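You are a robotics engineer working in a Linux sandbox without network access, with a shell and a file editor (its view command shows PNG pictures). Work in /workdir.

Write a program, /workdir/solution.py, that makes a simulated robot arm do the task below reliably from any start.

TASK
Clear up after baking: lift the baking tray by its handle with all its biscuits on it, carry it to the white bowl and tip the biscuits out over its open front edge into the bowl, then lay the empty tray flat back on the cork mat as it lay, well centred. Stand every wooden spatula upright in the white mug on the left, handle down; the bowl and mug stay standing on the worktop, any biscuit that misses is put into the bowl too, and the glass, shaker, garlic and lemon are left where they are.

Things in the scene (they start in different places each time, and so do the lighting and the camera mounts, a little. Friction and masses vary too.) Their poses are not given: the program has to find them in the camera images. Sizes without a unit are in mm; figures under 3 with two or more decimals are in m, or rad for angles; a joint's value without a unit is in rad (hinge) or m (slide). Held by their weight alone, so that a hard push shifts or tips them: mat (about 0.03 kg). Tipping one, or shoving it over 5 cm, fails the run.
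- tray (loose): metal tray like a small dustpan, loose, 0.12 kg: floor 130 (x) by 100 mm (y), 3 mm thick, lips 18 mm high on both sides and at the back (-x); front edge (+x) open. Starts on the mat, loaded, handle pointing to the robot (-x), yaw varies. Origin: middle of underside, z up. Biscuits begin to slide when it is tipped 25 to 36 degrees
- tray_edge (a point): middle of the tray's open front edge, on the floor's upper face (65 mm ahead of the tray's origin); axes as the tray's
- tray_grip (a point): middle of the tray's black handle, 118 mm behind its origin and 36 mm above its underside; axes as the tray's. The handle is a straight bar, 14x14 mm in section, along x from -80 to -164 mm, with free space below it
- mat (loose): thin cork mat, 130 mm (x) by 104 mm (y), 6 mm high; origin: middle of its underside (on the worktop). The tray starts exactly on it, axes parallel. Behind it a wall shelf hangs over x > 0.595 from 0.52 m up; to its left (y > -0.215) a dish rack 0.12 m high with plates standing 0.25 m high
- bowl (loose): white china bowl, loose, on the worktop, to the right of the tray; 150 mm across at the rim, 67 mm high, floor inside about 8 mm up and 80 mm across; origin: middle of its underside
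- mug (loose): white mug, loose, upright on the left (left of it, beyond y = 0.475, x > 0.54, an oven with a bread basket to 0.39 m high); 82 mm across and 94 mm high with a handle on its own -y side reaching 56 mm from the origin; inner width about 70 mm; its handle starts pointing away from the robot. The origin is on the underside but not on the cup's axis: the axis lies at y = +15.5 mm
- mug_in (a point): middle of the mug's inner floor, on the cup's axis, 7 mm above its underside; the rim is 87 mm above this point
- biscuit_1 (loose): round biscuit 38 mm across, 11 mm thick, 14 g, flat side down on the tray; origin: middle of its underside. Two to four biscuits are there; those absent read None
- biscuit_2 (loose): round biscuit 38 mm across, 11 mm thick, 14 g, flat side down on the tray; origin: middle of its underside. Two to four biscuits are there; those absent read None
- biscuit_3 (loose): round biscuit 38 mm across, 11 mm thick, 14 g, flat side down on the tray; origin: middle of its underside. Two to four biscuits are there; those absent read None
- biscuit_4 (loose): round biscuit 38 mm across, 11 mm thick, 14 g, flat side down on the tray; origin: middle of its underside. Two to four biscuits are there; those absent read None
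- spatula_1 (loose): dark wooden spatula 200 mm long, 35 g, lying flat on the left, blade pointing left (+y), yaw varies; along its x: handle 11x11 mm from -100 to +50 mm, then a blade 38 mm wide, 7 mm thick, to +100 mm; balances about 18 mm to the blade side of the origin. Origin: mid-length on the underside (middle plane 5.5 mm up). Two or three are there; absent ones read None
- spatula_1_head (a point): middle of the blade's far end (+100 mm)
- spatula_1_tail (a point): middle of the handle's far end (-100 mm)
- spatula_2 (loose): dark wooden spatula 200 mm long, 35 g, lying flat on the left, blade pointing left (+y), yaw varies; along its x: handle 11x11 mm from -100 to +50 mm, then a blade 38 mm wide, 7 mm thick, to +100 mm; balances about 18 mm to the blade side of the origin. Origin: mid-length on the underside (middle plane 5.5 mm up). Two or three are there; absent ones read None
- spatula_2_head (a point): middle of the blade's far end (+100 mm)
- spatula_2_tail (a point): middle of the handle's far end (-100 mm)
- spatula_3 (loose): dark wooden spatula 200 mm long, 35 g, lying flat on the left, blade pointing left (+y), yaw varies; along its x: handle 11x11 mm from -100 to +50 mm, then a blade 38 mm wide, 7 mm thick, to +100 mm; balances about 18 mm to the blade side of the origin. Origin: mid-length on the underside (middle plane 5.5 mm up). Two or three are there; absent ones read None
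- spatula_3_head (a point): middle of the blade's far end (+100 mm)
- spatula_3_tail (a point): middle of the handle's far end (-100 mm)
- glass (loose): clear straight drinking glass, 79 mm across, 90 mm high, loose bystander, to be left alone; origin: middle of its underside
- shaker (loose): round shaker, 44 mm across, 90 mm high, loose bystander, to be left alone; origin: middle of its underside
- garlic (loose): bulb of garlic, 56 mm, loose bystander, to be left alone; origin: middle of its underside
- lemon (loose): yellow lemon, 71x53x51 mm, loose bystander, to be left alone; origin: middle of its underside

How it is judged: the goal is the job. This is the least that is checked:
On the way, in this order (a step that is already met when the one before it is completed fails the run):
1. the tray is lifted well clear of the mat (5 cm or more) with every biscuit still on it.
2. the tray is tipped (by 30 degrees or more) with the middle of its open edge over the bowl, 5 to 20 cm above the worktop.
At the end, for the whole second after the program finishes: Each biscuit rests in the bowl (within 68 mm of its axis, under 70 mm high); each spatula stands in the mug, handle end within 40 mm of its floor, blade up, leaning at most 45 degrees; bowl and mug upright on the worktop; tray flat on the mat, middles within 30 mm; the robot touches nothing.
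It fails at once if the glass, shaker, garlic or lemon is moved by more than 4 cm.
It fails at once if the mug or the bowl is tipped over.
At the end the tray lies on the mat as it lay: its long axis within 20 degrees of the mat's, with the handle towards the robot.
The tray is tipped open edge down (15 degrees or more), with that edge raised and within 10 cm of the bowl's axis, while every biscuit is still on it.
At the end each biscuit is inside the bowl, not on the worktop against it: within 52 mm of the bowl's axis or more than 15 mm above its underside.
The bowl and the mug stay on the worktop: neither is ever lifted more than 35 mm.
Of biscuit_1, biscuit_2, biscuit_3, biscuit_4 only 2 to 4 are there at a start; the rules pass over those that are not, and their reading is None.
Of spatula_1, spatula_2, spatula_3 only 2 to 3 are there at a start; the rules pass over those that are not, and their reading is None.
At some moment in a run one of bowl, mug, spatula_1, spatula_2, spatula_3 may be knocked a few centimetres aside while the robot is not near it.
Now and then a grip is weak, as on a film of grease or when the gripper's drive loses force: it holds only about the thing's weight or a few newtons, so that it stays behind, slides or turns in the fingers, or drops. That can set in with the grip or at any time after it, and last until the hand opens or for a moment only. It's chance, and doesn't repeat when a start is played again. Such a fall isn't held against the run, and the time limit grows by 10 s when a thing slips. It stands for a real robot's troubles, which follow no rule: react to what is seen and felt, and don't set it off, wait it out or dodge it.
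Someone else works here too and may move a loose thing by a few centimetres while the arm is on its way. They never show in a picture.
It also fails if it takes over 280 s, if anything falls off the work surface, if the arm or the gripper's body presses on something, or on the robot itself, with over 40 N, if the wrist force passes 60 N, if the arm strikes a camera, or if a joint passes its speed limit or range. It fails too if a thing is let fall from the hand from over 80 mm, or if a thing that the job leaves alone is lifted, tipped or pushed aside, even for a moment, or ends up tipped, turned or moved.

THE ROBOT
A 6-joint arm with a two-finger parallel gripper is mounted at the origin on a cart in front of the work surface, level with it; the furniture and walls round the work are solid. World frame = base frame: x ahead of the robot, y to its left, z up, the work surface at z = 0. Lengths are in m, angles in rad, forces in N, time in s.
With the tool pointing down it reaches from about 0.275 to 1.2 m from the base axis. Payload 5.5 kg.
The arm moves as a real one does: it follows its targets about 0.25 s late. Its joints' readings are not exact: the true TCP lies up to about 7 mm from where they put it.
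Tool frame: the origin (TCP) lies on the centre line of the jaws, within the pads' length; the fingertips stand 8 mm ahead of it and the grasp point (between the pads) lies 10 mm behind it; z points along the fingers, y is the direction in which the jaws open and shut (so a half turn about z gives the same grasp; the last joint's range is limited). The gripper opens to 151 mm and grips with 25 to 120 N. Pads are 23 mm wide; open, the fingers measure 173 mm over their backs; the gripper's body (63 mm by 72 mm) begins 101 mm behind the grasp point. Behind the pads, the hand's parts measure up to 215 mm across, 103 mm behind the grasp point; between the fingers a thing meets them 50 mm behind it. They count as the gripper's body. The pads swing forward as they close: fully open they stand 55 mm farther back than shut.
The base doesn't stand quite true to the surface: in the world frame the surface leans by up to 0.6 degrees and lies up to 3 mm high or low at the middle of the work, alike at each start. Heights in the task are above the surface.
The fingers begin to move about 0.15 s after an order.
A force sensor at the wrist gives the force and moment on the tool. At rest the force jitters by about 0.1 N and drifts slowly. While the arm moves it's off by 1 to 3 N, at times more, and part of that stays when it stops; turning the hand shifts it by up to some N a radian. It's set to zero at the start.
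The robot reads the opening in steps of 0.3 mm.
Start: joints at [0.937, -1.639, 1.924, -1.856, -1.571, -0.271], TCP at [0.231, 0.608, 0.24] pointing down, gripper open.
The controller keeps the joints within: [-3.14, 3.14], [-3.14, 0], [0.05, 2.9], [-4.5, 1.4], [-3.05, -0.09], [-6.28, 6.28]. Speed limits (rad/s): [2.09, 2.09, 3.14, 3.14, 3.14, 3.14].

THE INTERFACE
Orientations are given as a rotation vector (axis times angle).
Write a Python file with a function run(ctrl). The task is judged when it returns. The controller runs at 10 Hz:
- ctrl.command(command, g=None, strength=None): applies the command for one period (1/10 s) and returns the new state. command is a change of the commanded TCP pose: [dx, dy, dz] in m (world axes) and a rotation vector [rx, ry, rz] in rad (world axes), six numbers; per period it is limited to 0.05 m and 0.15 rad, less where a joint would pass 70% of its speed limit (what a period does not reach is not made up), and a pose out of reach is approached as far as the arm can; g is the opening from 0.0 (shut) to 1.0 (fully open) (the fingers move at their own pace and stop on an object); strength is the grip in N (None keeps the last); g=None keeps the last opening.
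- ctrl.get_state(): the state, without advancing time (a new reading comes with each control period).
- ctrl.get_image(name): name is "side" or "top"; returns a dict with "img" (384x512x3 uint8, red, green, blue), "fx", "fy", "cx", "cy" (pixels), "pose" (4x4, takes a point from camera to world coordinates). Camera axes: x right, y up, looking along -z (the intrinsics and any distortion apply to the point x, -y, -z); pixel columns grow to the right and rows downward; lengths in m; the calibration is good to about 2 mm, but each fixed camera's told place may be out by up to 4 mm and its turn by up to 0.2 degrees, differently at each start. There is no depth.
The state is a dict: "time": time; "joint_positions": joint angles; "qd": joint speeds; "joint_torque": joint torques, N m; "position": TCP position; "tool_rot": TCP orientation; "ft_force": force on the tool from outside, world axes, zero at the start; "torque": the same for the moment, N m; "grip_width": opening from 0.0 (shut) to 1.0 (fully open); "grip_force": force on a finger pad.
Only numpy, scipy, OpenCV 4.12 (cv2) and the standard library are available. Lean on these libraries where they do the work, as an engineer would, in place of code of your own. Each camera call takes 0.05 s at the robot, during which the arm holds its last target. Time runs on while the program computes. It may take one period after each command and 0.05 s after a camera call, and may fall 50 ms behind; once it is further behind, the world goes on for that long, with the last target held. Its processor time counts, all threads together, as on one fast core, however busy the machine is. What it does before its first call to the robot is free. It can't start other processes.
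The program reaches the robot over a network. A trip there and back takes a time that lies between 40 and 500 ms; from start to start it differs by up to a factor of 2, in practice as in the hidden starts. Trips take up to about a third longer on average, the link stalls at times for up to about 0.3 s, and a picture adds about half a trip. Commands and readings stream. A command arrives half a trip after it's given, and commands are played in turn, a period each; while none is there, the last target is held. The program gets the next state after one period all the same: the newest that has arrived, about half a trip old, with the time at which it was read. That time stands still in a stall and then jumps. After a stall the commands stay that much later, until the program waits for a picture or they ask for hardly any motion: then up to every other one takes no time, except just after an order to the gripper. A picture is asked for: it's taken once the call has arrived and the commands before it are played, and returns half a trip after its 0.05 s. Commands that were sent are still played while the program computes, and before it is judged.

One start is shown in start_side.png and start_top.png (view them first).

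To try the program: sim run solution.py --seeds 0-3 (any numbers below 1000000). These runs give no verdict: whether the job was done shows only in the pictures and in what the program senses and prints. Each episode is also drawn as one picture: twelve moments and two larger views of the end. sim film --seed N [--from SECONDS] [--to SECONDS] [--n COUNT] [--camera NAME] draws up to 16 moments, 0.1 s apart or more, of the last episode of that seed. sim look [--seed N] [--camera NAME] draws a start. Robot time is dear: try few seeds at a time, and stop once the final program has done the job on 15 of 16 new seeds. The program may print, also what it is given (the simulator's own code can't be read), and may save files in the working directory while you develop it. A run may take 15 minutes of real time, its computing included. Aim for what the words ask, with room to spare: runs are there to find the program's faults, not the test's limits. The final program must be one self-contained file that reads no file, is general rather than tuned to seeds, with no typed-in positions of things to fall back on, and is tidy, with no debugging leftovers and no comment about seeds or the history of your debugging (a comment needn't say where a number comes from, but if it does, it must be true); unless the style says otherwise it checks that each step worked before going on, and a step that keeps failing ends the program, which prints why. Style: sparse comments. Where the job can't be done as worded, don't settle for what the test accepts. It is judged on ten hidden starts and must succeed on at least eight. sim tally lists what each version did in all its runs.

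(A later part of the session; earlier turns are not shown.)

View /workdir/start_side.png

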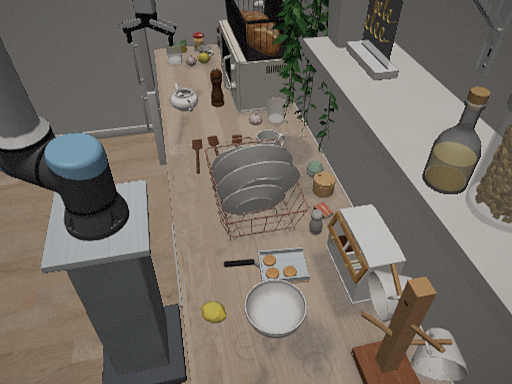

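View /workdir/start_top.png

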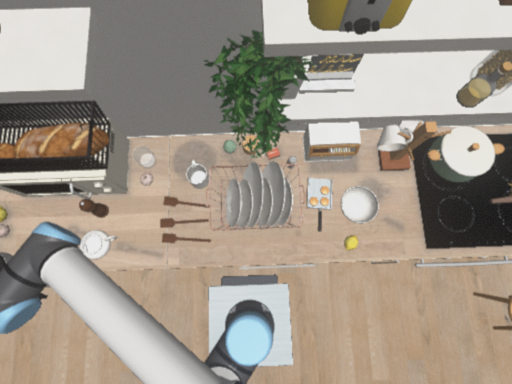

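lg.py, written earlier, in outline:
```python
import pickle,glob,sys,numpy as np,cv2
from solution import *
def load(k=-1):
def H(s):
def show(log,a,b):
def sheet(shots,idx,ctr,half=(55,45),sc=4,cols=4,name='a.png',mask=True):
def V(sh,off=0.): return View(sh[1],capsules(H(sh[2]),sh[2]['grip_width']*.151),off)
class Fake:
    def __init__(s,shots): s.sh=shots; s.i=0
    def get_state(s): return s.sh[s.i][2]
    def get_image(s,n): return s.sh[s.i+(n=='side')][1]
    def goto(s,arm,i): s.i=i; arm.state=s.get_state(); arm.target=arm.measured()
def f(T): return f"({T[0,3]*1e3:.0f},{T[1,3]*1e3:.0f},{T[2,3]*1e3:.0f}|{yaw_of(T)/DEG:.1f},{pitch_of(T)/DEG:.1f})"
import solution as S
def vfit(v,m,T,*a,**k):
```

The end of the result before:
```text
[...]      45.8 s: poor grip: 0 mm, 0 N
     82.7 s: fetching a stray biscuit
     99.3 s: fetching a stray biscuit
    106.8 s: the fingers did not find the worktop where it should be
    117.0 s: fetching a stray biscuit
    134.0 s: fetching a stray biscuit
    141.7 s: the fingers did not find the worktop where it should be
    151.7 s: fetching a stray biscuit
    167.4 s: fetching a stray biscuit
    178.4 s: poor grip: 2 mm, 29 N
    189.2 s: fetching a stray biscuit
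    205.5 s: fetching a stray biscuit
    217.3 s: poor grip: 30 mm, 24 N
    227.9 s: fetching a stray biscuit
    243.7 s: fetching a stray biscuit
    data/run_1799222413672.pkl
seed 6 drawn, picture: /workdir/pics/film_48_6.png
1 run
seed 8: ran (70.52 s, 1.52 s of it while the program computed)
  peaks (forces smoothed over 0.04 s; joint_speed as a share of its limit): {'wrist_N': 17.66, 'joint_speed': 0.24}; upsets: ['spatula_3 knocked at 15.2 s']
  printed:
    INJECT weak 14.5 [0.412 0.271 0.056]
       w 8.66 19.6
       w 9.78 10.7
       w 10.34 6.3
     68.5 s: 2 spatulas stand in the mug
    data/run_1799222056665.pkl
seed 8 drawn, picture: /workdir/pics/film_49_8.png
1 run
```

```bash
cd /workdir; python3 -c "
from lg import *
n='data/run_1799221955061.pkl';fits(n,['TRAY','BISCUIT']);log,sh=load(n);show(log,33.5,36)
sheet(sh,range(8,len(sh)),(.44,-.34,.06),half=(72,56),sc=3)
n='data/run_1799222413672.pkl';fits(n,['TRAY','BISCUIT']);log,sh=load(n)
sheet(sh,list(range(12,min(len(sh),32)))+[len(sh)-2,len(sh)-1],(.44,-.38,.06),half=(54,42),sc=4,name='b.png')
n='data/run_1799222137147.pkl';fits(n,['TRAY','BISCUIT']);log,sh=load(n)
print([(round(s['time'],1),round(np.linalg.norm(s['ft_force']))) for d,g,s in log if np.linalg.norm(s['ft_force'])>10])
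sheet(sh,range(8,20),(.44,-.38,.06),half=(72,56),sc=3,name='c.png')"
```

View /workdir/a.png

View /workdir/b.png

View /workdir/c.png

```text
0.0 img0 TRAY 1 (522,-302,6|-6.3,-0.0) -> (522,-301,6|-5.8,-0.0) 0.74
0.0 img0 TRAY 1 (522,-301,6|-5.8,-0.0) -> (526,-306,6|-5.2,-0.0) 0.65
0.0 img4 TRAY 2 (525,-303,6|-6.2,-0.0) -> (524,-303,6|-5.3,-0.0) 0.7
7.8 img6 TRAY 2 (524,-303,6|-5.3,-0.0) -> (524,-303,6|-5.5,-0.0) 0.66
14.4 img8 TRAY 2 (524,-303,35|-5.3,0.0) -> (525,-300,34|-5.3,0.0) 0.71
16.1 img10 TRAY 2 (525,-300,87|-5.4,0.0) -> (510,-293,72|-5.4,0.0) 0.14
16.1 img10 TRAY 2 (518,-299,70|-5.3,9.0) -> (504,-294,54|-5.3,2.2) 0.2
16.1 img10 TRAY 2 (478,-295,9|-5.3,45.0) -> (475,-298,25|-5.3,39.9) 0.31
17.1 img12 TRAY 2 (475,-298,25|-5.3,39.9) -> (484,-296,38|-5.3,39.9) 0.4
17.1 img12 TRAY 2 (459,-297,17|-5.3,48.9) -> (469,-299,30|-5.3,58.8) 0.23
17.1 img12 TRAY 2 (480,-299,12|-5.3,42.9) -> (495,-293,29|-5.3,27.8) 0.45
28.3 img14 TRAY 2 (465,-289,6|-6.5,-0.0) -> (468,-290,6|-1.1,-0.0) 0.51
28.3 img14 TRAY 2 (462,-293,-16|-7.4,5.0) -> (468,-295,1|-3.8,-4.1) 0.64
33.8 img16 TRAY 2 (468,-295,1|-3.8,-4.1) -> (468,-295,1|-4.3,-4.3) 0.61
33.56 [ 358.3 -281.    82. ] [ 358.5 -281.2   84.5] [-0.1  0.9 -0.3] [85.  44.6 -0.2] 50.0 0 
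33.64 [ 358.3 -281.    82. ] [ 358.4 -281.1   83.3] [ 0.4  0.3 -0. ] [84.  44.4 -0.3] 50.0 0 
33.75 [ 358.3 -281.    82. ] [ 358.3 -281.    82.6] [0.3 0.4 0.1] [82.9 44.6  0.1] 50.0 0 
34.38 [ 358.3 -281.    82. ] [ 358.2 -281.    82. ] [0.5 0.2 0.2] [82.6 42.8 -0.1] 50.0 0 0.33112582781456956
34.48 [ 358.3 -281.    80.4] [ 358.3 -281.    82. ] [ 0.5  0.1 -0. ] [82.8 42.7  0.2] 50.0 0 
34.58 [ 358.3 -281.    77.2] [ 358.3 -281.    82. ] [0.6 0.3 0.4] [83.5 42.4 -0.3] 50.0 0 
34.68 [ 358.3 -281.    72.4] [ 358.3 -281.    81.3] [0.6 0.4 0.6] [80.1 42.8 -1. ] 50.0 0 
34.76 [ 358.3 -281.    67.4] [ 358.3 -281.1   80.3] [-0.1 -0.1  2.1] [52.8 39.9 -4.4] 50.0 1 
34.88 [ 358.3 -281.    62.4] [ 358.8 -282.1   78. ] [ 0.3 -6.3 12.2] [-188.   -20.3  -45.7] 50.0 3 
34.98 [ 358.3 -281.    67.4] [ 359.5 -283.9   76. ] [  1.1 -17.9  22.9] [-591.5 -117.1 -118.3] 50.0 3 
35.08 [ 358.3 -281.    77.2] [ 359.5 -285.3   73. ] [  0.6 -39.7   4.9] [-1238.7     6.   -269.9] 50.0 2 
0.0 img0 TRAY 1 (498,-310,6|-2.3,-0.0) -> (499,-309,6|-1.8,-0.0) 0.7
0.0 img0 TRAY 1 (499,-309,6|-1.8,-0.0) -> (503,-301,6|-1.2,-0.0) 0.77
0.0 img4 TRAY 2 (499,-304,6|-1.4,-0.0) -> (501,-306,6|-1.4,-0.0) 0.75
7.6 img6 TRAY 2 (501,-306,6|-1.4,-0.0) -> (501,-306,6|-1.4,-0.0) 0.74
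14.1 img8 TRAY 2 (501,-306,35|-1.4,0.0) -> (503,-302,33|-1.4,0.0) 0.78
16.0 img10 TRAY 2 (503,-301,87|-1.4,0.0) -> (502,-302,87|-1.4,0.0) 0.77
18.4 img12 TRAY 2 (392,-372,88|-39.0,0.0) -> (387,-357,83|-39.0,0.0) 0.21
18.4 img12 TRAY 2 (387,-367,71|-39.0,9.0) -> (372,-356,55|-39.0,7.0) 0.29
18.4 img12 TRAY 2 (352,-339,23|-39.0,42.0) -> (363,-345,34|-39.0,30.6) 0.62
19.4 img14 TRAY 2 (362,-345,34|-39.2,30.6) -> (362,-345,35|-39.2,30.6) 0.61
19.4 img14 TRAY 2 (351,-336,23|-39.2,39.6) -> (362,-345,34|-39.2,30.8) 0.61
19.4 img14 TRAY 2 (355,-339,10|-39.2,42.6) -> (364,-341,27|-39.2,29.4) 0.55
30.2 img16 TRAY 2 (354,-330,6|-39.1,-0.0) -> (355,-335,6|-38.3,-0.0) 0.63
30.2 img16 BISCUIT 1 (416,-402,0|0.0,-0.0) -> (409,-400,0|0.0,-0.0) 0.84
30.2 img16 BISCUIT 1 (438,-373,0|0.0,-0.0) -> (440,-366,0|0.0,-0.0) 0.9
52.6 img18 TRAY 2 (354,-330,6|-38.8,-0.0) -> (355,-335,6|-38.2,-0.0) 0.62
52.6 img18 BISCUIT 1 (416,-402,0|0.0,-0.0) -> (412,-404,0|0.0,-0.0) 0.74
52.6 img18 BISCUIT 1 (440,-382,0|0.0,-0.0) -> (446,-378,0|0.0,-0.0) 0.85
57.9 img20 TRAY 2 (355,-335,6|-38.2,-0.0) -> (354,-335,6|-38.2,-0.0) 0.57
64.0 img22 TRAY 2 (352,-326,35|-38.2,0.0) -> (353,-323,30|-38.2,0.0) 0.67
65.7 img24 TRAY 2 (353,-323,87|-38.2,0.0) -> (353,-322,84|-38.2,0.0) 0.71
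70.3 img26 TRAY 2 (504,-304,30|3.5,0.0) -> (508,-304,29|3.5,0.0) 0.75
79.3 img28 TRAY 2 (501,-302,6|2.8,-0.0) -> (503,-304,6|3.2,-0.0) 0.72
79.3 img28 BISCUIT 1 (415,-401,0|0.0,-0.0) -> (412,-401,0|0.0,-0.0) 0.82
79.3 img28 BISCUIT 1 (446,-384,0|0.0,-0.0) -> (447,-377,0|0.0,-0.0) 0.88
113.4 img30 TRAY 2 (503,-301,6|3.9,-0.0) -> (503,-304,6|3.6,-0.0) 0.72
113.4 img30 BISCUIT 1 (415,-401,0|0.0,-0.0) -> (412,-401,0|0.0,-0.0) 0.82
113.4 img30 BISCUIT 1 (441,-382,0|0.0,-0.0) -> (447,-375,0|0.0,-0.0) 0.88
148.3 img32 TRAY 2 (501,-303,6|4.0,-0.0) -> (504,-304,6|4.3,-0.0) 0.72
148.3 img32 BISCUIT 1 (415,-401,0|0.0,-0.0) -> (412,-401,0|0.0,-0.0) 0.8
148.3 img32 BISCUIT 1 (441,-382,0|0.0,-0.0) -> (447,-374,0|0.0,-0.0) 0.87
185.7 img34 TRAY 2 (506,-301,6|4.1,-0.0) -> (507,-303,6|4.4,-0.0) 0.74
185.7 img34 BISCUIT 1 (409,-402,0|0.0,-0.0) -> (410,-408,0|0.0,-0.0) 0.89
185.7 img34 BISCUIT 1 (442,-382,0|0.0,-0.0) -> (442,-374,0|0.0,-0.0) 0.91
185.7 img34 BISCUIT 1 (632,-592,0|0.0,-0.0) -> (625,-595,0|0.0,-0.0) 0.53
224.4 img36 TRAY 2 (506,-301,6|2.3,-0.0) -> (506,-302,6|2.4,-0.0) 0.77
224.4 img36 BISCUIT 1 (411,-402,0|0.0,-0.0) -> (409,-408,0|0.0,-0.0) 0.89
224.4 img36 BISCUIT 1 (438,-378,0|0.0,-0.0) -> (439,-371,0|0.0,-0.0) 0.93
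0.0 img0 TRAY 1 (517,-299,6|-3.2,-0.0) -> (516,-299,6|-3.5,-0.0) 0.77
0.0 img0 TRAY 1 (516,-299,6|-3.5,-0.0) -> (517,-295,6|-2.4,-0.0) 0.79
0.0 img4 TRAY 2 (517,-295,6|-2.7,-0.0) -> (516,-298,6|-2.6,-0.0) 0.78
8.0 img6 TRAY 2 (516,-298,6|-2.6,-0.0) -> (516,-298,6|-2.5,-0.0) 0.78
14.7 img8 TRAY 2 (516,-298,35|-2.6,0.0) -> (506,-293,20|-2.6,0.0) 0.46
14.7 img8 TRAY 2 (509,-298,19|-2.6,9.0) -> (509,-293,15|-2.6,8.9) 0.74
14.7 img8 TRAY 2 (512,-298,24|-2.6,6.0) -> (510,-293,15|-2.6,9.6) 0.74
15.6 img10 TRAY 2 (509,-293,16|-2.6,8.9) -> (509,-293,16|-2.6,8.9) 0.74
24.9 img12 TRAY 2 (508,-287,6|-3.3,-0.0) -> (508,-288,6|-2.7,-0.0) 0.77
30.3 img14 TRAY 2 (508,-288,6|-2.7,-0.0) -> (508,-288,6|-3.1,-0.0) 0.79
40.0 img16 TRAY 2 (509,-282,6|-3.4,-0.0) -> (509,-284,6|-2.9,-0.0) 0.8
45.4 img18 TRAY 2 (509,-284,6|-2.9,-0.0) -> (509,-284,6|-3.7,-0.0) 0.81
52.0 img20 TRAY 2 (509,-284,35|-2.9,0.0) -> (510,-279,33|-2.9,0.0) 0.76
53.9 img22 TRAY 2 (510,-279,87|-2.9,0.0) -> (510,-280,87|-2.9,0.0) 0.75
57.2 img24 TRAY 2 (357,-389,88|-49.9,0.0) -> (353,-388,86|-49.9,0.0) 0.62
57.2 img24 TRAY 2 (353,-383,71|-49.9,9.0) -> (353,-387,85|-49.9,0.6) 0.62
57.2 img24 TRAY 2 (359,-390,93|-49.9,-3.0) -> (353,-387,85|-49.9,0.6) 0.62
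64.2 img26 TRAY 2 (370,-405,125|-50.0,46.0) -> (374,-408,119|-50.0,46.0) 0.51
64.2 img26 TRAY 2 (359,-392,118|-50.0,55.0) -> (373,-406,116|-50.0,46.7) 0.5
64.2 img26 TRAY 2 (367,-401,122|-50.0,49.0) -> (373,-407,118|-50.0,46.7) 0.52
67.2 img28 TRAY 2 (357,-390,98|-50.0,0.2) -> (353,-384,98|-50.0,0.2) 0.67
71.9 img30 TRAY 2 (515,-298,30|-3.3,0.0) -> (518,-296,31|-3.3,0.0) 0.78
81.8 img32 TRAY 2 (514,-297,6|-3.3,-0.0) -> (515,-298,6|-2.4,-0.0) 0.76
[(75.9, 15), (76.0, 27), (76.1, 33), (76.2, 10)]
```

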